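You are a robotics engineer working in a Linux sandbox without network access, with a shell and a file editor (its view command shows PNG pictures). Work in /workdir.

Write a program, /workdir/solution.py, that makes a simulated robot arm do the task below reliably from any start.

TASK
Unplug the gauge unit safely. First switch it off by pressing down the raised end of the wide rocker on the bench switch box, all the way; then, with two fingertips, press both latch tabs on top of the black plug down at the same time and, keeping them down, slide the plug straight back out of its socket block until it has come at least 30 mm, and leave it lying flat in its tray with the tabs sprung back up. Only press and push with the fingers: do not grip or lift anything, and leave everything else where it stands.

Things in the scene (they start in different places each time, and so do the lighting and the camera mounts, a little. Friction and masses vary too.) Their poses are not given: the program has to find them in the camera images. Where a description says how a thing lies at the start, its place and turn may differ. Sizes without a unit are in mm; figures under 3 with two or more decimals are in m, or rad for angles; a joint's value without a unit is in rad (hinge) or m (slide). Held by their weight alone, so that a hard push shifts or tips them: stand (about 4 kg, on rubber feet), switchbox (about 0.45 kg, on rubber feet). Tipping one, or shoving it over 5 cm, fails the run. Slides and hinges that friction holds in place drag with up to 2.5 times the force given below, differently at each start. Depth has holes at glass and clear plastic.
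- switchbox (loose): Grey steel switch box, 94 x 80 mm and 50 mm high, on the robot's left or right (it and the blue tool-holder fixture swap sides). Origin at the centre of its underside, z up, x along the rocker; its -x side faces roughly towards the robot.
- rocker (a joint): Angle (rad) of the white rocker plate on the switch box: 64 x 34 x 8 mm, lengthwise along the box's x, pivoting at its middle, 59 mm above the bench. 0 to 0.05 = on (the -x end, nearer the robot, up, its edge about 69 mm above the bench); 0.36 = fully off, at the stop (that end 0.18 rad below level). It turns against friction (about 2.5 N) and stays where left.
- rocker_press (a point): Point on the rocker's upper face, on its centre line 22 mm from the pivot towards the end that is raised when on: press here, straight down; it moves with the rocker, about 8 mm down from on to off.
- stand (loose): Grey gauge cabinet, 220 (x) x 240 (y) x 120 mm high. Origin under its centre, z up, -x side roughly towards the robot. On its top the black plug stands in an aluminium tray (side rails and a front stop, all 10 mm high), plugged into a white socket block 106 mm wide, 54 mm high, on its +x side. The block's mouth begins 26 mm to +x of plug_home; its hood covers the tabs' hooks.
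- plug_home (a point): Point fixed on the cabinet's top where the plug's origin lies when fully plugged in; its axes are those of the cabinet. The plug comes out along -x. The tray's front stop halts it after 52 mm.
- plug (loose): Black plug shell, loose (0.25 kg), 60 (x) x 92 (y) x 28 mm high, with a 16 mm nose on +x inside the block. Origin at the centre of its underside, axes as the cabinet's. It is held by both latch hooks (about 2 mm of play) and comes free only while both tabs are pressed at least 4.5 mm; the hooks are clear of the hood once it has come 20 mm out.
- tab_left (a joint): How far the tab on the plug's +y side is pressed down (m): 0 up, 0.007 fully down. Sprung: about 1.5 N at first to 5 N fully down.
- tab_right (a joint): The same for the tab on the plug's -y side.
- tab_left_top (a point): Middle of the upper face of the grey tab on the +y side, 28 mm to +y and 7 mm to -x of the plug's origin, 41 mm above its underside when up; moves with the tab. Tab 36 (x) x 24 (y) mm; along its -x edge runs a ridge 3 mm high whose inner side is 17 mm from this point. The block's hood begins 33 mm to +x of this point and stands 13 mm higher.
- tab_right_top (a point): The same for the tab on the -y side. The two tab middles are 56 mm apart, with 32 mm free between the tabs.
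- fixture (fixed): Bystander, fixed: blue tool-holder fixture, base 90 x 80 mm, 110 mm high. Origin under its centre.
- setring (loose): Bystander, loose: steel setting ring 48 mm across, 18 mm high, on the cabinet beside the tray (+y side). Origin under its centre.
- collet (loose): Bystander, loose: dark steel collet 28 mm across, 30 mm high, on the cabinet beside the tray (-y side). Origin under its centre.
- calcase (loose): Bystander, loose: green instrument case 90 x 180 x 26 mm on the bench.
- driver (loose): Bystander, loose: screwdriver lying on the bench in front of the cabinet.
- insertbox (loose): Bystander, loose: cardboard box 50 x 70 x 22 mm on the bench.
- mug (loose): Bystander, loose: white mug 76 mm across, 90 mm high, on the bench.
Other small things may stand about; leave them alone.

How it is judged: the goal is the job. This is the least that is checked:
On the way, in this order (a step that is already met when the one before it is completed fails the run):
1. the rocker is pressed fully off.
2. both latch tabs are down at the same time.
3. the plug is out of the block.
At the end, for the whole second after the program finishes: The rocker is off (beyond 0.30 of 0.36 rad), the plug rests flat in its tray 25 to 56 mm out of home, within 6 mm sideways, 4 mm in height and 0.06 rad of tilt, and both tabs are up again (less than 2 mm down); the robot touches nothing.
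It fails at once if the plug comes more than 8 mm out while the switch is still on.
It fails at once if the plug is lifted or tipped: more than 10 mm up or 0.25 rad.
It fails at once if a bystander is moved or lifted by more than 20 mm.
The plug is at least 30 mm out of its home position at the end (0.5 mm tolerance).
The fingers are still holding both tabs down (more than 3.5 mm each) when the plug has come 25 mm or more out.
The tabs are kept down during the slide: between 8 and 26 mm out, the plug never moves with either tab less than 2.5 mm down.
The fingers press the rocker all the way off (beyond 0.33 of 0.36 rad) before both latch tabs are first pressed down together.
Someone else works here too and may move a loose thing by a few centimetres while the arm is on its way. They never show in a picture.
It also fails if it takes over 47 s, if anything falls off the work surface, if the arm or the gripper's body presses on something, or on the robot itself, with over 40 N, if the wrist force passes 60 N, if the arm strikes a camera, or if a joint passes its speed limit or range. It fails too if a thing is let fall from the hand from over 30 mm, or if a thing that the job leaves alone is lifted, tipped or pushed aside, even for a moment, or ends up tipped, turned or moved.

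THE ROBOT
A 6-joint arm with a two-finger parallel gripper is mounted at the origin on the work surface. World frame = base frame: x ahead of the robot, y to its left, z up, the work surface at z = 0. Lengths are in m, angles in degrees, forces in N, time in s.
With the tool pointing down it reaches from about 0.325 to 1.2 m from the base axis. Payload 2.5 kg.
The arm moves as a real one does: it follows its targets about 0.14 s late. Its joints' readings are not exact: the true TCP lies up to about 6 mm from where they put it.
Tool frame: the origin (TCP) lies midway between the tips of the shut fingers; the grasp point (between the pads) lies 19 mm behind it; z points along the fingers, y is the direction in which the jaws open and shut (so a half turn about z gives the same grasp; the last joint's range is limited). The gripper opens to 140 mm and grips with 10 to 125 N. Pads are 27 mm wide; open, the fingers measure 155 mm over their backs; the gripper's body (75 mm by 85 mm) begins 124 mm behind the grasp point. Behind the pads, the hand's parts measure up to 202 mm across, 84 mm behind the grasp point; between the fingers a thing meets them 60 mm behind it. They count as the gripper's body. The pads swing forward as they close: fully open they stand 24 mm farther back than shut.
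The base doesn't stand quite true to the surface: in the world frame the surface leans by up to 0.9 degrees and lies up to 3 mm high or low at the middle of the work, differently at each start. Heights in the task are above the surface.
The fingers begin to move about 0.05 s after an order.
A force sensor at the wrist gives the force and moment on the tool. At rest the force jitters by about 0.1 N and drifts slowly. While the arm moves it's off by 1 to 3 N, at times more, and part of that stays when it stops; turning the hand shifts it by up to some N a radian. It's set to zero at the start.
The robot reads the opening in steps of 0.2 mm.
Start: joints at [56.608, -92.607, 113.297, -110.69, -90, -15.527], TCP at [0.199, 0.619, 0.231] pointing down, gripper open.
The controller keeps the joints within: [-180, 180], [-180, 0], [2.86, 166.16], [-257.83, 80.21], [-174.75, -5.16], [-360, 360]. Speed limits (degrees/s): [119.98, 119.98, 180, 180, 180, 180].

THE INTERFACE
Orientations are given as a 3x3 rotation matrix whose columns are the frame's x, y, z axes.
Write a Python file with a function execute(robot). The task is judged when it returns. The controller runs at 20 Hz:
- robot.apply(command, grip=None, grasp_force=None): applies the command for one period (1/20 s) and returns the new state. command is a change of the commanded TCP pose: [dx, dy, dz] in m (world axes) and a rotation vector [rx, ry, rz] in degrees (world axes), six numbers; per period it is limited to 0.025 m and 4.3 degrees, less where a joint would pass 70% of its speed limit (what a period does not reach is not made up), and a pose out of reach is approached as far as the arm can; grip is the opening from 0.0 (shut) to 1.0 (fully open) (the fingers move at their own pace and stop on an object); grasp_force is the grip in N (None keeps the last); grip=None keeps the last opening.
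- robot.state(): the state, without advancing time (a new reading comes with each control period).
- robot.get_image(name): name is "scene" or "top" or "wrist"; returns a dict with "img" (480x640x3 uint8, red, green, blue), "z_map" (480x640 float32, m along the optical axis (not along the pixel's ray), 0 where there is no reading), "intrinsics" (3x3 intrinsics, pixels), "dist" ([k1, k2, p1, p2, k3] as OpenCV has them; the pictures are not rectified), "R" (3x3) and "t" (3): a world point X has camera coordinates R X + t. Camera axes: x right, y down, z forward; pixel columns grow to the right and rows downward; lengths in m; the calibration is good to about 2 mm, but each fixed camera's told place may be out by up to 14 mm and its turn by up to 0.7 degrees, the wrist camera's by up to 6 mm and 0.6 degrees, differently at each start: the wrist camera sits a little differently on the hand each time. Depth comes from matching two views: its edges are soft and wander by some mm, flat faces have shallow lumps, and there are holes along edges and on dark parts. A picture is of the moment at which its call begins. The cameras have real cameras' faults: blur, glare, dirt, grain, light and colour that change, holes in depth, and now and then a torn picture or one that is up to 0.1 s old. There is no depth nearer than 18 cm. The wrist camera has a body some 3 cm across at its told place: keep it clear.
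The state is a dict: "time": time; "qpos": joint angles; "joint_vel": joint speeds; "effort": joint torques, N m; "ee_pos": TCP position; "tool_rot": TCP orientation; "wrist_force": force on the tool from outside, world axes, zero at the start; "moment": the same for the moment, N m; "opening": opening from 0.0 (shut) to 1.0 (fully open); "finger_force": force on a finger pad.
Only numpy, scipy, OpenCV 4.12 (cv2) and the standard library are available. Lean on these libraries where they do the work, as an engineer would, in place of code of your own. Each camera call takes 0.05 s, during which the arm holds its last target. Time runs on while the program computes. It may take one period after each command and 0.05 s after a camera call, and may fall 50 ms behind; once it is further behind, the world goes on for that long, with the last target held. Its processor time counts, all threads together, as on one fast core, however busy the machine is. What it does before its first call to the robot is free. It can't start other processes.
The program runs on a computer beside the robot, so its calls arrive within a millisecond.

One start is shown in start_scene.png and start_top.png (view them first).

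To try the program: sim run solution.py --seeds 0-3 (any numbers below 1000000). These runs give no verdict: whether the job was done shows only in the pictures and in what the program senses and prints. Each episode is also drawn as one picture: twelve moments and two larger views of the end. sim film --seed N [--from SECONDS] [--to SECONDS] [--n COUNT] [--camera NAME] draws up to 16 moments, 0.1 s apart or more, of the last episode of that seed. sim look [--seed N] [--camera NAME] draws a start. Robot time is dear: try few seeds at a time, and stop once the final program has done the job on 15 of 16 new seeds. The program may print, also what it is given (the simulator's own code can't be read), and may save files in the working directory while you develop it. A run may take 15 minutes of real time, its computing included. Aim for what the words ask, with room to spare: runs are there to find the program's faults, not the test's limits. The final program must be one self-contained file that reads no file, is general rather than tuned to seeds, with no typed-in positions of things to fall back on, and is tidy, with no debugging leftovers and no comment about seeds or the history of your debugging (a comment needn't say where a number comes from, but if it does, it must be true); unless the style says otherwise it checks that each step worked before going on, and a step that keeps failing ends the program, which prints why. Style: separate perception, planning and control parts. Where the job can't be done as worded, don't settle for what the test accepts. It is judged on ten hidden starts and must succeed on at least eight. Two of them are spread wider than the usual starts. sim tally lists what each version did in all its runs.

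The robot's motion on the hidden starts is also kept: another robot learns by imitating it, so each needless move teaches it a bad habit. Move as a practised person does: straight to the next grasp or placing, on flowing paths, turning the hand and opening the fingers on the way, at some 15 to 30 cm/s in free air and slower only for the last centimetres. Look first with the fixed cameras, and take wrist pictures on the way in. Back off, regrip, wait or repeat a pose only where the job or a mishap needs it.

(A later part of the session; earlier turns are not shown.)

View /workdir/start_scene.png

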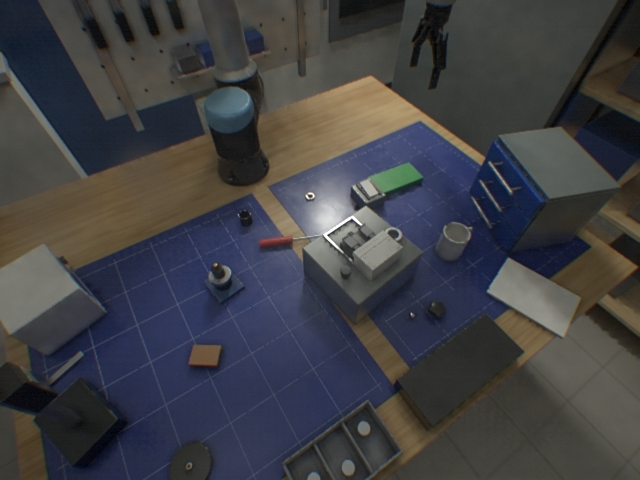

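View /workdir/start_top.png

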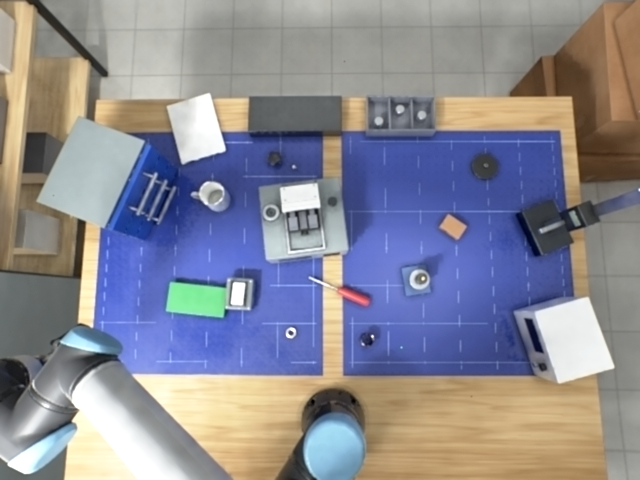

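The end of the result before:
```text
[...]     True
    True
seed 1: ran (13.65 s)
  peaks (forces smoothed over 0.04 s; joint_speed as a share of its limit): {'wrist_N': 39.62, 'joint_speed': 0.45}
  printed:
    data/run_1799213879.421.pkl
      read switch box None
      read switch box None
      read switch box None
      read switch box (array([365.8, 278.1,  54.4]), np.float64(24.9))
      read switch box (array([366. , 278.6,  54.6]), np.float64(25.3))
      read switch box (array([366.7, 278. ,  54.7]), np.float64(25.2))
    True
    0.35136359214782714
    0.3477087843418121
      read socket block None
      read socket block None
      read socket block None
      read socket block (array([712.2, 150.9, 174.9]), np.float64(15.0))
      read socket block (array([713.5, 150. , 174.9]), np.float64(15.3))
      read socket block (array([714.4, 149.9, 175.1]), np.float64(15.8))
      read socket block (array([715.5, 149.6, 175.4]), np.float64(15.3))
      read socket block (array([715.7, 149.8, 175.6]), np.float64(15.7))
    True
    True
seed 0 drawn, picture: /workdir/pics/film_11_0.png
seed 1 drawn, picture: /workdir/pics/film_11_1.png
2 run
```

```bash
cd /workdir; cat > lg.py <<'E'
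import pickle,sys,numpy as np
np.set_printoptions(precision=1,suppress=True,linewidth=200,floatmode='fixed')
d=pickle.load(open(sys.argv[1],'rb'));t0=float(sys.argv[2]);t1=float(sys.argv[3])
c=d['ims'][0][1]['ee_pos'].copy();pp=c;pt=0
for cm,s in d['log']:
    c=c+cm[:3]
    if t0<=s['time']<=t1: print(f"{s['time']:.2f}",s['ee_pos']*1000,(c-s['ee_pos'])*1000,f"v={np.linalg.norm(s['ee_pos']-pp)/(s['time']-pt)*1000:.0f}",'F',s['wrist_force'],'M',np.round(s['moment']*1000),f"op={s['opening']*140:.1f} ff={s['finger_force']:.1f}")
    pp=s['ee_pos'];pt=s['time']
E
python3 lg.py data/run_1799213879.424.pkl 0 20
```

View /workdir/pics/film_11_0.png

```text
0.15 [199.5 618.6 231.2] [ 0.8 -1.0 -0.1] v=1 F [-0.1  0.3 -0.0] M [34.0 28.0  3.0] op=140.0 ff=0.0
0.20 [199.7 618.3 231.2] [ 1.7 -2.0 -0.0] v=8 F [-0.4  0.5 -0.4] M [44.0 29.0 12.0] op=130.2 ff=0.0
0.25 [200.3 617.6 231.2] [ 3.5 -4.1 -0.0] v=19 F [-0.4  0.5 -0.4] M [87.0 65.0  8.0] op=117.6 ff=0.0
0.30 [201.5 616.2 231.2] [ 5.7 -6.7 -0.0] v=37 F [-0.8  0.6 -0.2] M [83.0 74.0  6.0] op=105.3 ff=0.0
0.35 [203.5 613.9 231.2] [ 8.1 -9.5 -0.0] v=61 F [-0.7  1.4  0.0] M [98.0 83.0  5.0] op=92.7 ff=0.0
0.40 [206.3 610.5 231.2] [ 10.6 -12.5  -0.1] v=88 F [-1.1  0.8  0.1] M [103.0  93.0 -17.0] op=80.2 ff=0.0
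0.45 [210.2 606.1 231.2] [ 13.0 -15.5  -0.1] v=118 F [-0.6  0.9  0.1] M [122.0  97.0   7.0] op=67.6 ff=0.0
0.50 [215.0 600.5 231.2] [ 15.5 -18.4  -0.1] v=148 F [-0.8  0.9  0.0] M [128.0 101.0   6.0] op=55.1 ff=0.0
0.55 [220.7 593.8 231.1] [ 18.1 -21.4  -0.1] v=176 F [-0.9  1.1 -0.9] M [ 92.0 102.0  -1.0] op=42.7 ff=0.0
0.60 [227.4 586.0 231.1] [ 20.1 -23.9  -0.1] v=206 F [-1.1  0.7 -0.1] M [76.0 79.0 -7.0] op=30.2 ff=0.0
0.65 [235.0 577.3 231.1] [ 21.3 -25.5  -0.2] v=231 F [-0.7  1.3  0.1] M [53.0 38.0  2.0] op=17.7 ff=0.0
0.70 [243.1 567.9 231.1] [ 21.9 -26.4  -0.2] v=248 F [-0.9  0.3 -0.0] M [28.0 35.0 14.0] op=5.1 ff=0.0
0.75 [251.5 558.1 231.1] [ 22.3 -26.8  -0.2] v=259 F [-1.3 -0.3  0.4] M [26.0  4.0 -5.0] op=0.2 ff=0.0
0.80 [260.1 548.0 231.0] [ 22.4 -27.1  -0.2] v=264 F [-0.6  0.3 -0.5] M [  4.0  13.0 -10.0] op=0.0 ff=0.0
0.85 [268.8 537.9 231.0] [ 22.5 -27.2  -0.3] v=267 F [-0.0 -0.6  0.0] M [18.0  6.0  7.0] op=0.0 ff=0.0
0.90 [277.5 527.7 231.0] [ 22.5 -27.3  -0.3] v=269 F [-0.5 -0.2 -0.3] M [21.0  1.0 -7.0] op=0.0 ff=0.0
0.95 [286.2 517.5 230.9] [ 22.6 -27.3  -0.3] v=268 F [-0.5 -0.4 -0.5] M [-2.0 12.0  3.0] op=0.0 ff=0.0
1.00 [295.0 507.2 230.9] [ 22.6 -27.3  -0.2] v=270 F [-0.0  0.3 -0.5] M [ 9.0 -0.0 20.0] op=0.0 ff=0.0
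1.05 [303.7 497.0 230.9] [ 22.6 -27.4  -0.3] v=269 F [-0.2  0.3  0.2] M [12.0  5.0 11.0] op=0.0 ff=0.0
1.10 [312.5 486.7 230.8] [ 22.6 -27.4  -0.3] v=270 F [-0.1  0.1 -0.3] M [-10.0  -8.0 -10.0] op=0.0 ff=0.0
1.15 [321.4 476.2 230.8] [ 26.8 -32.4  -0.3] v=275 F [-0.7  1.1 -0.1] M [122.0 142.0   9.0] op=0.0 ff=0.0
1.25 [338.7 455.7 230.7] [ 19.5 -26.7   1.1] v=269 F [-0.4  0.6 -0.2] M [70.0  5.0  2.0] op=0.0 ff=0.0
1.30 [346.0 446.2 231.0] [ 17.3 -26.7   2.3] v=240 F [-0.6  0.3 -0.5] M [ 57.0 -53.0  -3.0] op=0.0 ff=0.0
1.35 [353.0 436.0 231.7] [ 20.1 -31.3   3.0] v=248 F [-1.0  1.6 -1.2] M [131.0  75.0 -19.0] op=0.0 ff=0.0
1.45 [366.3 416.1 233.6] [ 17.4 -26.3   0.9] v=240 F [-0.8  0.0  0.1] M [69.0 90.0 -8.0] op=0.0 ff=0.0
1.50 [372.6 406.7 234.1] [ 17.9 -26.9  -0.8] v=226 F [-0.4  1.1  0.2] M [61.0 55.0  5.0] op=0.0 ff=0.0
1.55 [379.7 396.7 233.9] [ 22.2 -31.4  -5.8] v=247 F [-1.3  1.5  1.2] M [142.0 144.0   2.0] op=0.0 ff=0.0
1.65 [394.2 376.8 230.5] [ 18.1 -24.4 -10.9] v=248 F [-0.5  0.7  1.5] M [31.0 72.0  4.0] op=0.0 ff=0.0
1.70 [400.9 368.1 227.1] [ 17.3 -23.1 -14.8] v=229 F [-0.3  0.1  1.1] M [-11.0  20.0  19.0] op=0.0 ff=0.0
1.75 [407.9 359.4 221.9] [ 18.0 -23.6 -23.7] v=247 F [-0.6  0.7  1.6] M [-0.0 44.0 -2.0] op=0.0 ff=0.0
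1.85 [419.7 344.3 206.9] [ 12.0 -15.4 -25.8] v=243 F [ 0.0 -0.5  0.8] M [-93.0  24.0 -11.0] op=0.0 ff=0.0
1.90 [424.7 338.7 198.3] [  9.8 -13.0 -30.0] v=228 F [ 0.5 -0.5  1.6] M [-69.0 -67.0   0.0] op=0.0 ff=0.0
1.95 [429.0 333.7 187.3] [  7.9 -10.8 -38.8] v=256 F [ 0.9 -0.5  1.6] M [-66.0 -40.0 -22.0] op=0.0 ff=0.0
2.05 [434.3 326.6 162.4] [  3.5  -4.6 -32.0] v=265 F [ 0.5 -0.5  0.1] M [-108.0   -1.0   10.0] op=0.0 ff=0.0
2.10 [436.1 324.8 151.0] [  1.9  -3.0 -31.0] v=232 F [ 0.1 -0.3  0.8] M [-64.0 -76.0   6.0] op=0.0 ff=0.0
2.15 [437.1 323.5 139.1] [  1.0  -1.8 -31.7] v=240 F [-0.4  0.2 -0.2] M [-36.0 -35.0 -14.0] op=0.0 ff=0.0
2.25 [437.6 322.2 118.3] [  0.8  -0.6 -20.0] v=209 F [-0.3 -0.1 -0.5] M [-34.0  36.0  -6.0] op=0.0 ff=0.0
2.30 [438.0 321.9 110.7] [  0.7  -0.5 -16.8] v=151 F [-0.2  0.6 -0.2] M [10.0 -5.0  9.0] op=0.0 ff=0.0
2.35 [438.2 321.7 104.0] [  0.7  -0.4 -13.0] v=134 F [-0.2  0.0 -1.2] M [-3.0  1.0 -3.0] op=0.0 ff=0.0
2.40 [438.5 321.5  98.8] [ 0.4 -0.3 -9.0] v=105 F [-0.2  0.1 -1.3] M [ 11.0 -18.0  22.0] op=0.0 ff=0.0
2.45 [438.5 321.4  94.9] [ 0.4 -0.1 -6.3] v=79 F [-0.3  0.4 -0.9] M [-4.0  3.0 11.0] op=0.0 ff=0.0
2.50 [438.6 321.3  92.2] [ 0.3 -0.0 -4.9] v=54 F [-0.4 -0.0 -0.7] M [ 2.0 -5.0 -9.0] op=0.0 ff=0.0
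2.55 [438.7 321.3  90.2] [ 0.2 -0.0 -3.5] v=40 F [-0.3  0.0 -0.4] M [13.0  3.0 -7.0] op=0.0 ff=0.0
2.60 [438.8 321.3  88.7] [ 0.1 -0.0 -2.6] v=30 F [-0.3 -0.0 -0.3] M [ -1.0 -28.0   7.0] op=0.0 ff=0.0
2.65 [438.8 321.3  87.6] [ 0.1 -0.0 -2.1] v=22 F [-0.1  0.1 -0.2] M [ -6.0 -16.0  16.0] op=0.0 ff=0.0
2.70 [438.8 321.3  86.8] [ 0.1 -0.0 -1.9] v=16 F [-0.3  0.2 -0.3] M [-3.0 -4.0  6.0] op=0.0 ff=0.0
2.75 [438.8 321.3  86.1] [ 0.1 -0.0 -1.7] v=15 F [-0.3  0.2 -0.2] M [18.0 -3.0 14.0] op=0.0 ff=0.0
2.80 [439.0 321.3  85.5] [-0.1 -0.0 -1.7] v=13 F [-0.1  0.1 -0.2] M [ -6.0 -11.0   8.0] op=0.0 ff=0.0
2.85 [438.9 321.3  84.8] [ 0.0 -0.0 -1.6] v=14 F [-0.3 -0.1  0.0] M [  6.0 -13.0   7.0] op=0.0 ff=0.0
2.90 [438.9 321.3  84.2] [-0.0 -0.0 -1.6] v=12 F [-0.1 -0.1  0.0] M [  4.0 -14.0 -17.0] op=0.0 ff=0.0
2.95 [438.9 321.4  83.5] [ 0.0 -0.1 -1.6] v=13 F [-0.1  0.1  0.1] M [-12.0   8.0   6.0] op=0.0 ff=0.0
3.00 [438.9 321.3  82.9] [-0.0 -0.0 -1.6] v=12 F [-0.3 -0.2  0.0] M [-20.0  -8.0  -7.0] op=0.0 ff=0.0
3.05 [438.9 321.4  82.3] [-0.0 -0.1 -1.6] v=12 F [-0.1  0.0  0.1] M [ -4.0 -12.0 -13.0] op=0.0 ff=0.0
3.10 [438.8 321.3  81.7] [ 0.1 -0.0 -1.5] v=14 F [ 0.0  0.3 -0.0] M [ -0.0 -22.0   4.0] op=0.0 ff=0.0
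3.15 [438.9 321.3  81.1] [ 0.0 -0.0 -1.6] v=11 F [-0.1  0.0 -0.2] M [ -4.0 -16.0   1.0] op=0.0 ff=0.0
3.20 [438.9 321.4  80.5] [-0.0 -0.1 -1.6] v=11 F [-0.3 -0.1 -0.0] M [-6.0 10.0 13.0] op=0.0 ff=0.0
3.25 [438.9 321.4  79.9] [ 0.0 -0.1 -1.6] v=13 F [-0.1 -0.0  0.1] M [-4.0 -7.0  1.0] op=0.0 ff=0.0
3.30 [438.9 321.3  79.3] [ 0.0 -0.0 -1.6] v=12 F [-0.2  0.0 -0.0] M [ 2.0  7.0 13.0] op=0.0 ff=0.0
3.35 [438.9 321.3  78.8] [-0.0 -0.0 -1.6] v=11 F [-0.3 -0.1  0.1] M [-11.0  14.0  -0.0] op=0.0 ff=0.0
3.40 [438.9 321.3  78.1] [ 0.0 -0.0 -1.6] v=13 F [-0.4 -0.0  0.1] M [-2.0 -3.0  5.0] op=0.0 ff=0.0
3.45 [438.9 321.3  77.5] [ 0.0 -0.0 -1.6] v=11 F [-0.4  0.1  0.1] M [ 4.0 -7.0  2.0] op=0.0 ff=0.0
3.50 [438.9 321.4  77.0] [-0.0 -0.1 -1.6] v=12 F [-0.3  0.3 -0.0] M [13.0  8.0 -2.0] op=0.0 ff=0.0
3.55 [438.9 321.3  76.4] [-0.0 -0.0 -1.6] v=12 F [-0.3  0.1 -0.1] M [ -5.0  22.0 -13.0] op=0.0 ff=0.0
3.60 [439.0 321.3  75.8] [-0.1 -0.1 -1.7] v=11 F [-1.9  0.0  3.6] M [-44.0 528.0 -19.0] op=0.0 ff=1.8
3.65 [438.9 321.4  75.2] [-0.0 -0.1 -1.7] v=12 F [-3.3 -0.2  3.8] M [ -77.0 1046.0    9.0] op=0.0 ff=2.0
3.70 [438.8 321.4  74.5] [ 0.1 -0.1 -1.6] v=14 F [-4.0 -0.1  4.1] M [  -9.0 1342.0   17.0] op=0.0 ff=2.0
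3.75 [438.8 321.4  73.9] [ 0.2 -0.1 -1.6] v=12 F [-3.7  0.2  3.6] M [  14.0 1211.0   23.0] op=0.0 ff=1.9
3.80 [438.8 321.4  73.3] [ 0.1 -0.1 -1.6] v=12 F [-3.8  0.1  4.0] M [  34.0 1318.0   13.0] op=0.0 ff=1.9
3.85 [438.7 321.4  72.7] [ 0.2 -0.1 -1.6] v=12 F [-3.4  0.1  3.8] M [  55.0 1173.0   11.0] op=0.0 ff=1.9
3.90 [438.8 321.4  72.2] [ 0.1 -0.1 -1.6] v=11 F [-3.7  0.0  3.7] M [  78.0 1282.0   38.0] op=0.0 ff=1.9
3.95 [438.8 321.4  71.5] [ 0.1 -0.1 -1.6] v=12 F [-3.8  0.3  3.8] M [  93.0 1268.0   22.0] op=0.0 ff=1.9
4.00 [438.8 321.4  70.9] [ 0.1 -0.1 -1.6] v=12 F [-3.9  0.3  4.6] M [  49.0 1181.0   21.0] op=-0.0 ff=2.3
4.05 [438.8 321.4  70.4] [ 0.1 -0.1 -1.7] v=11 F [-4.2  0.1  5.5] M [  10.0 1378.0   16.0] op=-0.0 ff=2.8
4.10 [438.8 321.4  69.8] [ 0.1 -0.1 -1.7] v=12 F [-4.8  0.0  5.6] M [  34.0 1619.0    4.0] op=-0.0 ff=2.9
4.15 [438.8 321.4  69.2] [ 0.1 -0.1 -1.6] v=13 F [-5.0  0.2  5.5] M [  45.0 1623.0    4.0] op=-0.0 ff=3.0
4.20 [438.8 321.4  68.6] [ 0.1 -0.1 -1.7] v=11 F [-4.8  0.2  5.7] M [  59.0 1621.0    9.0] op=-0.0 ff=3.0
4.25 [438.7 321.4  67.9] [ 0.2 -0.1 -1.6] v=14 F [-4.8  0.2  5.5] M [  88.0 1657.0    8.0] op=-0.0 ff=3.0
4.30 [438.7 321.4  67.3] [ 0.2 -0.1 -1.6] v=12 F [-4.4  0.2  5.5] M [  90.0 1519.0   17.0] op=-0.0 ff=3.1
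4.35 [439.0 321.4  66.9] [-0.0 -0.2 -1.8] v=9 F [-7.8 -1.3 16.0] M [-432.0 2667.0   12.0] op=-0.0 ff=8.7
4.40 [439.1 321.5  66.7] [-0.2 -0.2 -1.5] v=7 F [-11.7  -2.6  24.5] M [-993.0 3943.0  -32.0] op=-0.0 ff=13.2
4.45 [439.3 321.6  66.4] [-0.4 -0.3 -1.3] v=5 F [-14.1  -3.7  29.8] M [-1384.0  4863.0   -29.0] op=-0.0 ff=16.1
4.50 [439.4 321.6  66.4] [-0.5 -0.3 -1.3] v=3 F [-15.6  -4.4  32.8] M [-1597.0  5386.0   -53.0] op=-0.0 ff=17.6
4.55 [439.5 321.7  66.4] [-0.6 -0.4 -1.2] v=2 F [-16.4  -4.7  34.2] M [-1749.0  5693.0   -40.0] op=-0.0 ff=18.4
4.60 [439.4 321.7  66.3] [-0.5 -0.4 -1.2] v=1 F [-16.8  -4.9  34.9] M [-1820.0  5791.0   -39.0] op=-0.0 ff=18.7
4.65 [439.5 321.6  66.3] [-0.6 -0.3 -1.2] v=1 F [-17.0  -5.0  35.2] M [-1833.0  5867.0   -40.0] op=-0.0 ff=18.9
4.75 [439.5 321.6  66.3] [-0.6 -0.3 -0.5] v=1 F [-17.0  -5.1  34.7] M [-1825.0  5851.0   -35.0] op=-0.0 ff=18.6
4.80 [439.4 321.6  66.5] [-0.4 -0.3  1.6] v=5 F [-15.0  -4.0  27.8] M [-1463.0  5149.0   -26.0] op=-0.0 ff=15.2
4.85 [439.1 321.5  67.1] [-0.2 -0.2  4.8] v=12 F [-6.3 -0.8  9.7] M [-233.0 2160.0   -7.0] op=-0.0 ff=5.7
4.90 [438.9 321.4  68.5] [-0.0 -0.1  8.6] v=29 F [-0.2 -0.1 -1.1] M [-3.0 21.0  3.0] op=-0.0 ff=0.0
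4.95 [438.8 321.3  71.3] [ 0.2  0.0 12.6] v=56 F [-0.2  0.1 -1.2] M [-21.0  -3.0   0.0] op=-0.0 ff=0.0
5.00 [438.7 321.3  75.4] [0.2 0.0 9.7] v=82 F [-0.1 -0.2  0.1] M [-10.0   4.0   4.0] op=-0.0 ff=0.0
5.10 [439.1 321.4  82.3] [-0.2 -0.1 11.1] v=69 F [-0.5  0.2 -1.1] M [ 11.0 -22.0  11.0] op=-0.0 ff=0.0
5.15 [438.8 321.3  86.0] [ 0.1  0.0 17.2] v=74 F [-1.2 -0.3 -2.2] M [-9.0 26.0  5.0] op=9.9 ff=0.0
5.20 [438.7 321.2  91.7] [ 0.2  0.1 22.7] v=115 F [-0.3 -0.6 -2.0] M [ -1.0  -1.0 -10.0] op=22.4 ff=0.0
5.25 [438.7 321.2  99.6] [ 0.3 -0.1 27.0] v=158 F [-0.3 -1.0 -1.0] M [ 5.0 -9.0 16.0] op=34.8 ff=0.0
5.30 [438.9 321.3 109.2] [ 0.5 -0.6 28.3] v=193 F [ 0.1 -0.2 -0.9] M [16.0 17.0 -5.0] op=46.7 ff=0.0
5.35 [439.2 321.1 119.6] [ 0.8 -1.3 27.2] v=208 F [-0.2  0.2  0.5] M [26.0 10.0  8.0] op=48.4 ff=0.0
5.40 [439.7 320.8 130.0] [ 1.2 -2.2 25.3] v=208 F [-0.8  0.8 -0.6] M [34.0  9.0 15.0] op=48.4 ff=0.0
5.45 [440.3 320.1 139.8] [ 1.9 -3.2 23.8] v=196 F [-0.6  0.3  0.5] M [31.0 11.0 -6.0] op=48.4 ff=0.0
5.50 [441.1 319.0 149.0] [ 2.7 -4.3 22.7] v=186 F [-0.9 -0.1  0.3] M [33.0 31.0 -3.0] op=48.4 ff=0.0
5.55 [442.2 317.5 157.7] [ 3.6 -5.5 21.9] v=179 F [-0.4  0.8  1.0] M [59.0 41.0 12.0] op=48.4 ff=0.0
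5.60 [443.6 315.6 166.1] [ 4.6 -6.8 21.0] v=174 F [-0.5  0.6  0.4] M [45.0 35.0 -7.0] op=48.4 ff=0.0
5.65 [445.4 313.2 174.1] [ 5.6 -8.2 20.0] v=172 F [-0.7  0.4  0.6] M [50.0 37.0  1.0] op=48.4 ff=0.0
5.70 [447.5 310.3 181.8] [ 6.8 -9.8 18.9] v=170 F [-0.2  0.2  0.6] M [52.0 31.0 12.0] op=48.4 ff=0.0
5.75 [450.1 306.7 189.1] [  7.8 -11.2  17.5] v=169 F [-0.0 -0.0  0.6] M [ 69.0  38.0 -11.0] op=48.4 ff=0.0
5.80 [453.1 302.7 195.9] [  8.9 -12.6  15.9] v=169 F [0.2 0.3 0.5] M [47.0 36.0 -6.0] op=48.4 ff=0.0
5.85 [456.5 298.1 202.1] [  9.8 -13.9  14.2] v=168 F [0.1 0.1 0.2] M [54.0  4.0 -7.0] op=48.4 ff=0.0
5.90 [460.2 293.0 207.6] [ 10.6 -15.0  12.3] v=169 F [-0.1 -0.7  1.0] M [42.0 15.0 -6.0] op=48.4 ff=0.0
5.95 [464.3 287.6 212.6] [ 11.3 -15.9  10.5] v=168 F [0.9 0.2 0.9] M [ 31.0  19.0 -17.0] op=48.4 ff=0.0
6.00 [468.7 281.6 216.8] [ 14.2 -19.8   9.6] v=171 F [0.3 1.3 0.7] M [124.0  65.0  13.0] op=48.4 ff=0.0
6.10 [478.0 269.1 223.2] [ 12.4 -17.5   5.4] v=169 F [0.2 0.8 0.7] M [87.0 15.0  6.0] op=48.4 ff=0.0
6.15 [482.5 262.9 225.3] [ 13.0 -18.2   4.1] v=158 F [-0.3  0.5  0.6] M [48.0 11.0 16.0] op=48.4 ff=0.0
6.20 [487.5 256.1 227.0] [ 15.6 -21.6   2.9] v=173 F [-0.4  0.5  0.5] M [ 99.0  43.0 -13.0] op=48.4 ff=0.0
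6.30 [497.7 242.4 229.1] [ 13.1 -18.2   0.9] v=172 F [-0.5 -0.5  0.3] M [61.0  9.0 13.0] op=48.4 ff=0.0
6.35 [502.4 236.0 229.5] [ 13.4 -18.6   0.5] v=160 F [-0.2 -0.2  0.6] M [18.0  6.0 12.0] op=48.4 ff=0.0
6.40 [507.6 228.9 229.8] [ 15.9 -21.9   0.2] v=174 F [-0.3  0.5 -0.4] M [87.0 47.0  6.0] op=48.4 ff=0.0
6.50 [517.9 215.0 230.0] [ 13.2 -18.3   0.0] v=174 F [-0.6 -0.2 -0.3] M [37.0  9.0  2.0] op=48.4 ff=0.0
6.55 [522.6 208.5 230.0] [ 13.5 -18.7   0.0] v=160 F [-0.6 -0.8 -0.3] M [10.0  2.0  1.0] op=48.4 ff=0.0
6.60 [527.9 201.5 230.0] [ 15.9 -22.0  -0.0] v=175 F [-0.4 -0.1 -0.2] M [82.0 61.0 -1.0] op=48.4 ff=0.0
6.70 [538.2 187.6 230.1] [ 11.8 -17.0   0.8] v=173 F [ 1.6 -0.4  0.3] M [ -2.0 -40.0  -8.0] op=48.4 ff=0.0
6.75 [542.4 181.5 230.3] [ 10.9 -16.1   1.7] v=149 F [ 0.7 -0.8 -0.2] M [-24.0 -40.0   1.0] op=48.4 ff=0.0
6.80 [546.7 175.2 230.8] [ 12.6 -18.8   2.1] v=152 F [ 0.0 -0.3 -0.5] M [30.0 19.0 -2.0] op=48.4 ff=0.0
6.90 [555.0 163.3 232.3] [ 11.0 -16.3   1.4] v=146 F [-0.0 -0.2  1.1] M [ 38.0  12.0 -16.0] op=48.4 ff=0.0
6.95 [558.9 157.5 232.8] [ 12.3 -17.9   1.2] v=140 F [-0.1 -0.2  0.3] M [ 62.0  29.0 -13.0] op=48.4 ff=0.0
7.00 [563.7 150.8 233.2] [ 17.6 -25.1  -0.0] v=165 F [-0.6  0.8  0.4] M [192.0 139.0 -10.0] op=48.4 ff=0.0
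7.10 [575.0 135.0 233.4] [ 18.0 -25.3  -2.6] v=194 F [-0.1  0.7  0.9] M [151.0 105.0 -21.0] op=48.4 ff=0.0
7.15 [581.3 126.5 232.7] [ 19.5 -27.4  -4.7] v=214 F [0.3 0.6 1.5] M [ 76.0  66.0 -25.0] op=48.4 ff=0.0
7.20 [588.8 116.5 231.1] [ 22.7 -31.9  -9.8] v=251 F [-0.5  0.2  1.3] M [105.0  84.0 -11.0] op=48.4 ff=0.0
7.30 [603.5  96.3 225.2] [ 15.8 -22.3 -12.7] v=257 F [ 0.6 -1.2  0.4] M [-88.0 -56.0  -5.0] op=48.4 ff=0.0
7.35 [609.6  88.1 221.1] [ 13.2 -18.8 -15.5] v=219 F [ 1.6 -1.6  1.5] M [-122.0  -99.0   -2.0] op=48.4 ff=0.0
7.40 [615.0  80.8 215.6] [ 10.4 -14.9 -20.5] v=214 F [ 1.1 -1.5  1.7] M [-176.0 -128.0  -28.0] op=48.4 ff=0.0
7.50 [621.8  70.9 202.5] [  4.2  -5.8 -15.3] v=178 F [ 1.0 -1.6 -0.1] M [-154.0  -94.0  -35.0] op=48.4 ff=0.0
7.55 [623.7  68.4 197.0] [  2.6  -3.4 -13.0] v=127 F [ 1.5 -1.3 -0.3] M [-134.0 -134.0  -18.0] op=48.4 ff=0.0
7.60 [624.8  66.9 191.9] [ 1.8 -2.0 -9.2] v=108 F [ 0.9 -1.2 -1.0] M [-111.0  -77.0  -12.0] op=48.4 ff=0.0
7.65 [625.4  66.0 187.9] [ 1.2 -1.1 -6.4] v=83 F [ 0.5 -1.3 -0.9] M [-83.0 -70.0 -19.0] op=48.4 ff=0.0
7.70 [625.9  65.5 185.1] [ 0.7 -0.6 -4.9] v=57 F [ 0.7 -0.8 -0.7] M [-52.0 -60.0  -7.0] op=48.4 ff=0.0
7.75 [626.2  65.2 183.0] [ 0.4 -0.3 -4.1] v=42 F [ 0.5 -0.8 -0.2] M [-63.0 -53.0  -4.0] op=48.4 ff=0.0
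7.80 [626.3  65.1 181.4] [ 0.2 -0.2 -3.1] v=33 F [ 0.8 -0.7 -0.2] M [-31.0 -35.0 -12.0] op=48.4 ff=0.0
7.85 [626.4  65.0 180.1] [ 0.2 -0.1 -2.4] v=25 F [ 0.8 -0.9 -0.0] M [-22.0 -35.0  -9.0] op=48.4 ff=0.0
7.90 [626.5  65.0 179.1] [ 0.1 -0.1 -2.0] v=20 F [ 0.7 -0.7  0.1] M [-31.0 -36.0 -19.0] op=48.4 ff=0.0
7.95 [626.5  65.0 178.3] [ 0.1 -0.1 -1.8] v=16 F [ 0.6 -0.8  0.0] M [-14.0 -18.0 -18.0] op=48.4 ff=0.0
8.00 [626.6  64.9 177.6] [ 0.0 -0.0 -1.7] v=14 F [ 0.5 -0.9  0.0] M [-43.0 -32.0 -20.0] op=48.4 ff=0.0
8.05 [626.6  64.9 177.0] [-0.0 -0.0 -1.7] v=13 F [ 0.7 -0.7 -0.1] M [-25.0 -33.0 -18.0] op=48.4 ff=0.0
8.10 [626.6  64.9 176.4] [ 0.0 -0.0 -1.7] v=13 F [ 0.8 -0.7  0.2] M [-30.0 -46.0  -4.0] op=48.4 ff=0.0
8.15 [626.6  65.0 175.8] [ 0.0 -0.1 -1.6] v=12 F [ 0.5 -0.9  0.1] M [-22.0 -32.0  -0.0] op=48.4 ff=0.0
8.20 [626.6  64.9 175.1] [-0.0 -0.0 -1.6] v=13 F [ 0.6 -0.8  0.1] M [-58.0 -41.0 -10.0] op=48.4 ff=0.0
8.25 [626.6  64.9 174.6] [-0.0 -0.0 -1.6] v=11 F [ 0.6 -1.1  0.2] M [-17.0 -28.0 -10.0] op=48.4 ff=0.0
8.30 [626.6  64.9 173.9] [-0.0  0.0 -1.6] v=13 F [ 0.7 -1.0  0.1] M [-33.0 -45.0  -2.0] op=48.4 ff=0.0
8.35 [626.6  64.9 173.3] [-0.0  0.0 -1.6] v=12 F [ 0.4 -1.2  0.4] M [-45.0 -28.0 -13.0] op=48.4 ff=0.0
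8.40 [626.6  64.9 172.8] [-0.0 -0.0 -1.7] v=11 F [ 0.5 -1.0  0.3] M [-54.0 -31.0 -20.0] op=48.4 ff=0.0
8.45 [626.6  64.9 172.2] [-0.0 -0.0 -1.6] v=12 F [ 0.4 -0.9  0.2] M [-37.0 -31.0 -16.0] op=48.4 ff=0.0
8.50 [626.6  64.9 171.5] [ 0.0 -0.0 -1.6] v=13 F [ 0.7 -0.8  0.1] M [-42.0 -35.0 -10.0] op=48.4 ff=0.0
8.55 [626.6  64.9 171.0] [-0.0 -0.0 -1.7] v=11 F [ 0.6 -0.9  0.0] M [-27.0 -27.0 -17.0] op=48.4 ff=0.0
8.60 [626.6  64.9 170.3] [ 0.0 -0.0 -1.6] v=13 F [ 0.7 -1.0 -0.1] M [-56.0 -36.0  -7.0] op=48.4 ff=0.0
8.65 [626.6  64.9 169.8] [-0.0 -0.0 -1.7] v=11 F [ 0.6 -1.2 -0.1] M [-51.0 -34.0  -1.0] op=48.4 ff=0.0
8.70 [626.6  64.9 169.1] [ 0.0 -0.0 -1.6] v=13 F [ 0.6 -1.0  0.1] M [-49.0 -37.0  -5.0] op=48.4 ff=0.0
8.75 [626.6  64.9 168.5] [ 0.0 -0.0 -1.6] v=13 F [ 0.8 -0.8  0.0] M [-31.0 -37.0   5.0] op=48.4 ff=0.0
8.80 [626.6  64.9 168.0] [-0.0 -0.0 -1.6] v=11 F [ 0.8 -0.9 -0.0] M [-30.0 -41.0 -14.0] op=48.4 ff=0.0
8.85 [626.6  64.9 167.4] [-0.0 -0.0 -1.7] v=12 F [ 0.6 -0.8 -0.1] M [-58.0 -25.0  -8.0] op=48.4 ff=0.0
8.90 [626.6  64.9 166.7] [-0.0 -0.0 -1.6] v=13 F [ 0.6 -1.0 -0.0] M [-48.0 -27.0  -1.0] op=48.4 ff=0.0
8.95 [626.6  65.0 166.1] [ 0.0 -0.1 -1.6] v=13 F [ 0.3 -1.0  0.0] M [-47.0 -12.0  -2.0] op=48.4 ff=0.0
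9.00 [626.6  64.9 165.6] [-0.0 -0.0 -1.7] v=10 F [-0.2 -0.9  1.8] M [ 68.0 223.0   7.0] op=48.4 ff=0.8
9.05 [626.6  64.9 165.0] [-0.0 -0.0 -1.7] v=11 F [-1.0 -0.9  3.5] M [ 38.0 427.0  14.0] op=48.4 ff=1.7
9.10 [626.7  64.9 164.5] [-0.1 -0.0 -1.8] v=11 F [-1.0 -0.7  3.9] M [ 59.0 489.0 -11.0] op=48.4 ff=1.9
9.15 [626.7  64.9 164.0] [-0.1 -0.0 -1.8] v=11 F [-0.9 -0.7  4.5] M [ 89.0 523.0 -16.0] op=48.4 ff=2.2
9.20 [626.7  64.9 163.4] [-0.2 -0.0 -1.9] v=11 F [-1.1 -0.7  5.0] M [111.0 552.0 -13.0] op=48.4 ff=2.5
9.25 [626.8  64.9 162.9] [-0.2 -0.0 -2.0] v=11 F [-1.3 -0.6  5.7] M [ 96.0 594.0 -12.0] op=48.4 ff=2.8
9.30 [626.8  64.9 162.3] [-0.2 -0.0 -2.0] v=11 F [-1.3 -0.6  6.1] M [126.0 645.0 -26.0] op=48.4 ff=3.0
9.35 [626.8  64.9 161.7] [-0.3 -0.0 -2.0] v=12 F [-1.3 -0.5  6.7] M [147.0 685.0 -18.0] op=48.4 ff=3.3
9.40 [626.9  64.9 161.2] [-0.3 -0.0 -2.0] v=11 F [-1.6 -0.4  7.3] M [128.0 721.0 -10.0] op=48.4 ff=3.6
9.45 [626.9  64.9 160.6] [-0.3 -0.0 -2.1] v=11 F [-1.7 -0.4  7.8] M [155.0 778.0  -9.0] op=48.4 ff=3.8
9.50 [627.0  64.9 160.1] [-0.4  0.0 -2.2] v=10 F [-1.8 -0.4  8.2] M [147.0 811.0 -25.0] op=48.4 ff=4.1
9.55 [627.0  64.9 159.5] [-0.4 -0.0 -2.2] v=12 F [-1.8 -0.4  8.7] M [181.0 851.0 -33.0] op=48.4 ff=4.4
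9.60 [627.0  64.9 158.9] [-0.4 -0.0 -2.2] v=12 F [-1.9 -0.5  9.6] M [191.0 937.0  -4.0] op=48.4 ff=4.7
9.65 [627.1  64.9 158.5] [-0.6  0.0 -2.4] v=9 F [-3.5 -0.5 18.0] M [ 419.0 1409.0  -10.0] op=48.4 ff=8.9
9.70 [627.5  64.8 158.3] [-0.9  0.1 -2.2] v=7 F [-4.1 -0.4 21.7] M [ 510.0 1599.0  -14.0] op=48.4 ff=10.9
9.75 [627.8  64.8 158.3] [-1.2  0.1 -2.2] v=6 F [-4.6 -0.5 24.3] M [ 570.0 1721.0  -11.0] op=48.4 ff=12.1
9.80 [628.0  64.8 158.3] [-1.4  0.1 -2.1] v=4 F [-4.8 -0.3 25.4] M [ 598.0 1791.0  -20.0] op=48.4 ff=12.7
9.85 [628.0  64.7 158.3] [-1.5  0.1 -2.1] v=2 F [-4.8 -0.4 26.0] M [ 618.0 1833.0  -15.0] op=48.4 ff=12.9
9.90 [628.1  64.7 158.2] [-1.5  0.2 -2.1] v=1 F [-5.0 -0.3 26.1] M [ 629.0 1854.0  -19.0] op=48.4 ff=13.1
9.95 [628.1  64.8 158.2] [-1.5  0.1 -2.1] v=0 F [-5.0 -0.4 26.4] M [ 631.0 1855.0  -11.0] op=48.4 ff=13.1
10.00 [628.2  64.7 158.3] [-1.7  0.2 -2.0] v=2 F [-4.8 -0.5 26.4] M [ 614.0 1843.0  -20.0] op=48.4 ff=13.1
10.05 [628.1  64.8 158.2] [-2.0  0.3 -1.9] v=2 F [-3.8 -0.6 25.2] M [ 519.0 1431.0  -18.0] op=48.4 ff=12.6
10.10 [628.0  64.7 158.3] [-2.6  0.5 -1.9] v=2 F [-0.6 -1.2 22.5] M [253.0 375.0   3.0] op=48.4 ff=11.2
10.15 [627.8  64.8 158.4] [-3.3  0.7 -1.9] v=4 F [ 4.6 -1.9 18.0] M [ -152.0 -1462.0   -10.0] op=48.4 ff=9.0
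10.20 [627.5  65.0 158.4] [-4.0  0.9 -1.9] v=8 F [ 4.9 -2.0 16.6] M [ -204.0 -1561.0   -24.0] op=48.4 ff=8.3
10.25 [626.7  65.1 158.4] [-4.5  1.1 -1.9] v=16 F [ 4.6 -2.2 16.6] M [ -282.0 -1552.0   -20.0] op=48.4 ff=8.2
10.30 [625.7  65.4 158.5] [-5.0  1.3 -1.9] v=19 F [ 4.9 -2.5 16.4] M [ -316.0 -1536.0   -17.0] op=48.4 ff=8.1
10.35 [624.6  65.7 158.4] [-5.4  1.4 -1.9] v=23 F [ 4.8 -2.6 16.1] M [ -336.0 -1508.0   -11.0] op=48.4 ff=8.1
10.40 [623.3  66.1 158.5] [-5.8  1.6 -1.9] v=27 F [ 4.6 -2.2 16.2] M [ -334.0 -1513.0   -29.0] op=48.4 ff=8.0
10.45 [621.8  66.5 158.4] [-6.2  1.6 -1.9] v=31 F [ 4.7 -2.0 15.8] M [ -352.0 -1468.0   -14.0] op=48.4 ff=8.0
10.50 [620.2  67.0 158.4] [-6.5  1.8 -1.9] v=34 F [ 4.8 -2.3 16.2] M [ -362.0 -1480.0   -18.0] op=48.4 ff=8.0
10.55 [618.5  67.5 158.4] [-6.7  1.8 -1.9] v=36 F [ 4.8 -2.3 16.1] M [ -349.0 -1466.0   -35.0] op=48.4 ff=8.0
10.60 [616.6  68.0 158.4] [-6.9  1.9 -1.9] v=39 F [ 4.9 -2.4 16.0] M [ -345.0 -1484.0   -17.0] op=48.4 ff=7.9
10.65 [614.7  68.6 158.4] [-7.1  1.9 -1.9] v=39 F [ 4.9 -2.6 16.0] M [ -361.0 -1476.0   -25.0] op=48.4 ff=7.9
10.70 [612.7  69.2 158.4] [-7.2  1.9 -1.9] v=42 F [ 5.0 -2.4 16.1] M [ -364.0 -1465.0    -6.0] op=48.4 ff=7.9
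10.75 [610.7  69.8 158.5] [-7.3  2.0 -1.9] v=42 F [ 4.5 -2.5 16.0] M [ -347.0 -1455.0   -19.0] op=48.4 ff=7.9
10.80 [608.6  70.5 158.4] [-7.3  2.0 -1.8] v=44 F [ 4.3 -2.6 15.8] M [ -345.0 -1442.0   -31.0] op=48.4 ff=7.8
10.85 [606.5  71.1 158.4] [-7.3  1.9 -1.8] v=44 F [ 4.4 -2.4 15.5] M [ -349.0 -1433.0    -6.0] op=48.4 ff=7.8
10.90 [604.4  71.7 158.4] [-7.2  1.9 -1.8] v=44 F [ 4.8 -2.4 15.5] M [ -359.0 -1442.0    -9.0] op=48.4 ff=7.8
10.95 [602.4  72.3 158.4] [-7.0  1.9 -1.8] v=43 F [ 4.8 -2.4 15.4] M [ -353.0 -1427.0   -29.0] op=48.4 ff=7.8
11.00 [600.4  72.9 158.4] [-6.9  1.8 -1.9] v=41 F [ 4.7 -2.3 15.2] M [ -343.0 -1431.0   -12.0] op=48.4 ff=7.8
11.05 [598.4  73.5 158.4] [-6.6  1.8 -1.8] v=41 F [ 4.9 -2.2 15.5] M [ -345.0 -1415.0    -9.0] op=48.4 ff=7.8
11.10 [596.6  74.0 158.4] [-6.3  1.7 -1.8] v=38 F [ 4.4 -2.6 15.3] M [ -351.0 -1426.0    -3.0] op=48.4 ff=7.8
11.15 [594.8  74.5 158.4] [-6.0  1.6 -1.8] v=36 F [ 4.2 -2.2 15.3] M [ -341.0 -1431.0   -20.0] op=48.4 ff=7.8
11.20 [593.2  75.1 158.4] [-5.7  1.5 -1.9] v=34 F [ 4.2 -2.0 15.3] M [ -336.0 -1400.0   -43.0] op=48.4 ff=7.8
11.25 [591.7  75.5 158.4] [-5.2  1.3 -1.9] v=31 F [ 4.4 -2.2 15.6] M [ -347.0 -1399.0   -36.0] op=48.4 ff=7.8
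11.30 [590.4  75.9 158.4] [-4.8  1.2 -1.9] v=28 F [ 4.2 -2.4 15.7] M [ -347.0 -1406.0   -20.0] op=48.4 ff=7.8
11.35 [589.2  76.3 158.3] [-4.2  1.0 -1.8] v=25 F [ 4.2 -2.2 15.6] M [ -328.0 -1415.0   -20.0] op=48.4 ff=7.8
11.40 [588.2  76.6 158.3] [-3.7  0.8 -1.8] v=21 F [ 4.4 -2.3 15.6] M [ -346.0 -1418.0   -37.0] op=48.4 ff=7.8
11.45 [587.5  76.8 158.4] [-3.0  0.7 -1.9] v=16 F [ 4.3 -2.3 15.4] M [ -349.0 -1414.0   -23.0] op=48.4 ff=7.8
11.50 [586.9  76.9 158.3] [-2.5  0.5 -1.8] v=12 F [ 4.3 -2.2 15.3] M [ -332.0 -1424.0   -28.0] op=48.4 ff=7.8
11.55 [586.6  77.0 158.3] [-2.2  0.4 -1.8] v=7 F [ 4.5 -2.1 15.6] M [ -348.0 -1432.0   -33.0] op=48.4 ff=7.8
11.60 [586.4  77.1 158.3] [-2.0  0.4 -1.8] v=3 F [ 4.5 -2.2 15.6] M [ -321.0 -1431.0    -4.0] op=48.4 ff=7.9
11.65 [586.3  77.1 158.3] [-1.9  0.4 -1.8] v=3 F [ 4.6 -2.1 15.8] M [ -337.0 -1417.0   -16.0] op=48.4 ff=7.9
11.70 [586.3  77.1 158.3] [-1.9  0.3 -1.8] v=1 F [ 4.6 -2.2 15.7] M [ -322.0 -1451.0   -19.0] op=48.4 ff=7.9
11.80 [586.2  77.1 158.3] [-1.8  0.3 -1.1] v=1 F [ 4.7 -2.1 15.3] M [ -314.0 -1435.0   -16.0] op=48.4 ff=7.7
11.85 [586.0  77.2 158.5] [-1.6  0.3  1.0] v=5 F [ 4.0 -1.9 11.6] M [ -294.0 -1192.0    -3.0] op=48.4 ff=5.9
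11.90 [585.6  77.2 159.0] [-1.2  0.2  4.3] v=13 F [ 3.5 -1.6  8.1] M [-241.0 -941.0  -19.0] op=48.4 ff=4.5
11.95 [585.3  77.3 160.5] [-0.9  0.2  8.0] v=32 F [ 3.5 -1.6  6.3] M [-222.0 -841.0   -8.0] op=48.4 ff=3.7
12.00 [585.1  77.3 163.3] [-0.7  0.1 11.9] v=56 F [ 2.4 -1.7  3.3] M [-197.0 -610.0    4.0] op=48.4 ff=2.3
12.05 [584.7  77.4 167.4] [-0.3  0.1 16.0] v=82 F [ 0.4 -0.7 -1.7] M [-38.0  -0.0  -6.0] op=48.4 ff=0.0
12.10 [584.3  77.5 172.8] [ 0.1 -0.0 18.2] v=108 F [ 0.5 -0.9 -1.2] M [-34.0 -16.0 -12.0] op=48.4 ff=0.0
12.15 [584.4  77.5 179.3] [ 0.1 -0.1 17.7] v=130 F [ 1.2 -1.0 -0.4] M [-50.0 -35.0 -21.0] op=48.4 ff=0.0
12.20 [584.5  77.5 186.1] [-0.1 -0.0 15.6] v=135 F [ 0.8 -1.2  0.8] M [-34.0 -42.0  -2.0] op=48.4 ff=0.0
12.25 [584.7  77.4 192.2] [-0.2  0.0 12.5] v=123 F [ 0.6 -0.3  0.6] M [-24.0 -25.0  -0.0] op=48.4 ff=0.0
12.30 [584.7  77.4 197.3] [-0.3  0.0  9.0] v=102 F [ 0.5 -0.7  0.6] M [-47.0 -37.0 -31.0] op=48.4 ff=0.0
12.35 [584.8  77.4 201.1] [-0.4  0.0  5.4] v=77 F [ 0.8 -0.6  0.7] M [-52.0 -40.0  11.0] op=48.4 ff=0.0
12.40 [584.7  77.4 203.6] [-0.3 -0.0  2.9] v=50 F [ 0.3 -0.8  0.4] M [-47.0 -28.0 -18.0] op=48.4 ff=0.0
12.45 [584.7  77.5 205.0] [-0.2 -0.0  1.5] v=28 F [ 0.4 -0.8  0.5] M [-43.0 -43.0 -12.0] op=48.4 ff=0.0
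12.50 [584.6  77.5 205.8] [-0.2 -0.0  0.7] v=15 F [ 0.8 -0.7  0.1] M [-41.0 -14.0  -7.0] op=48.4 ff=0.0
```

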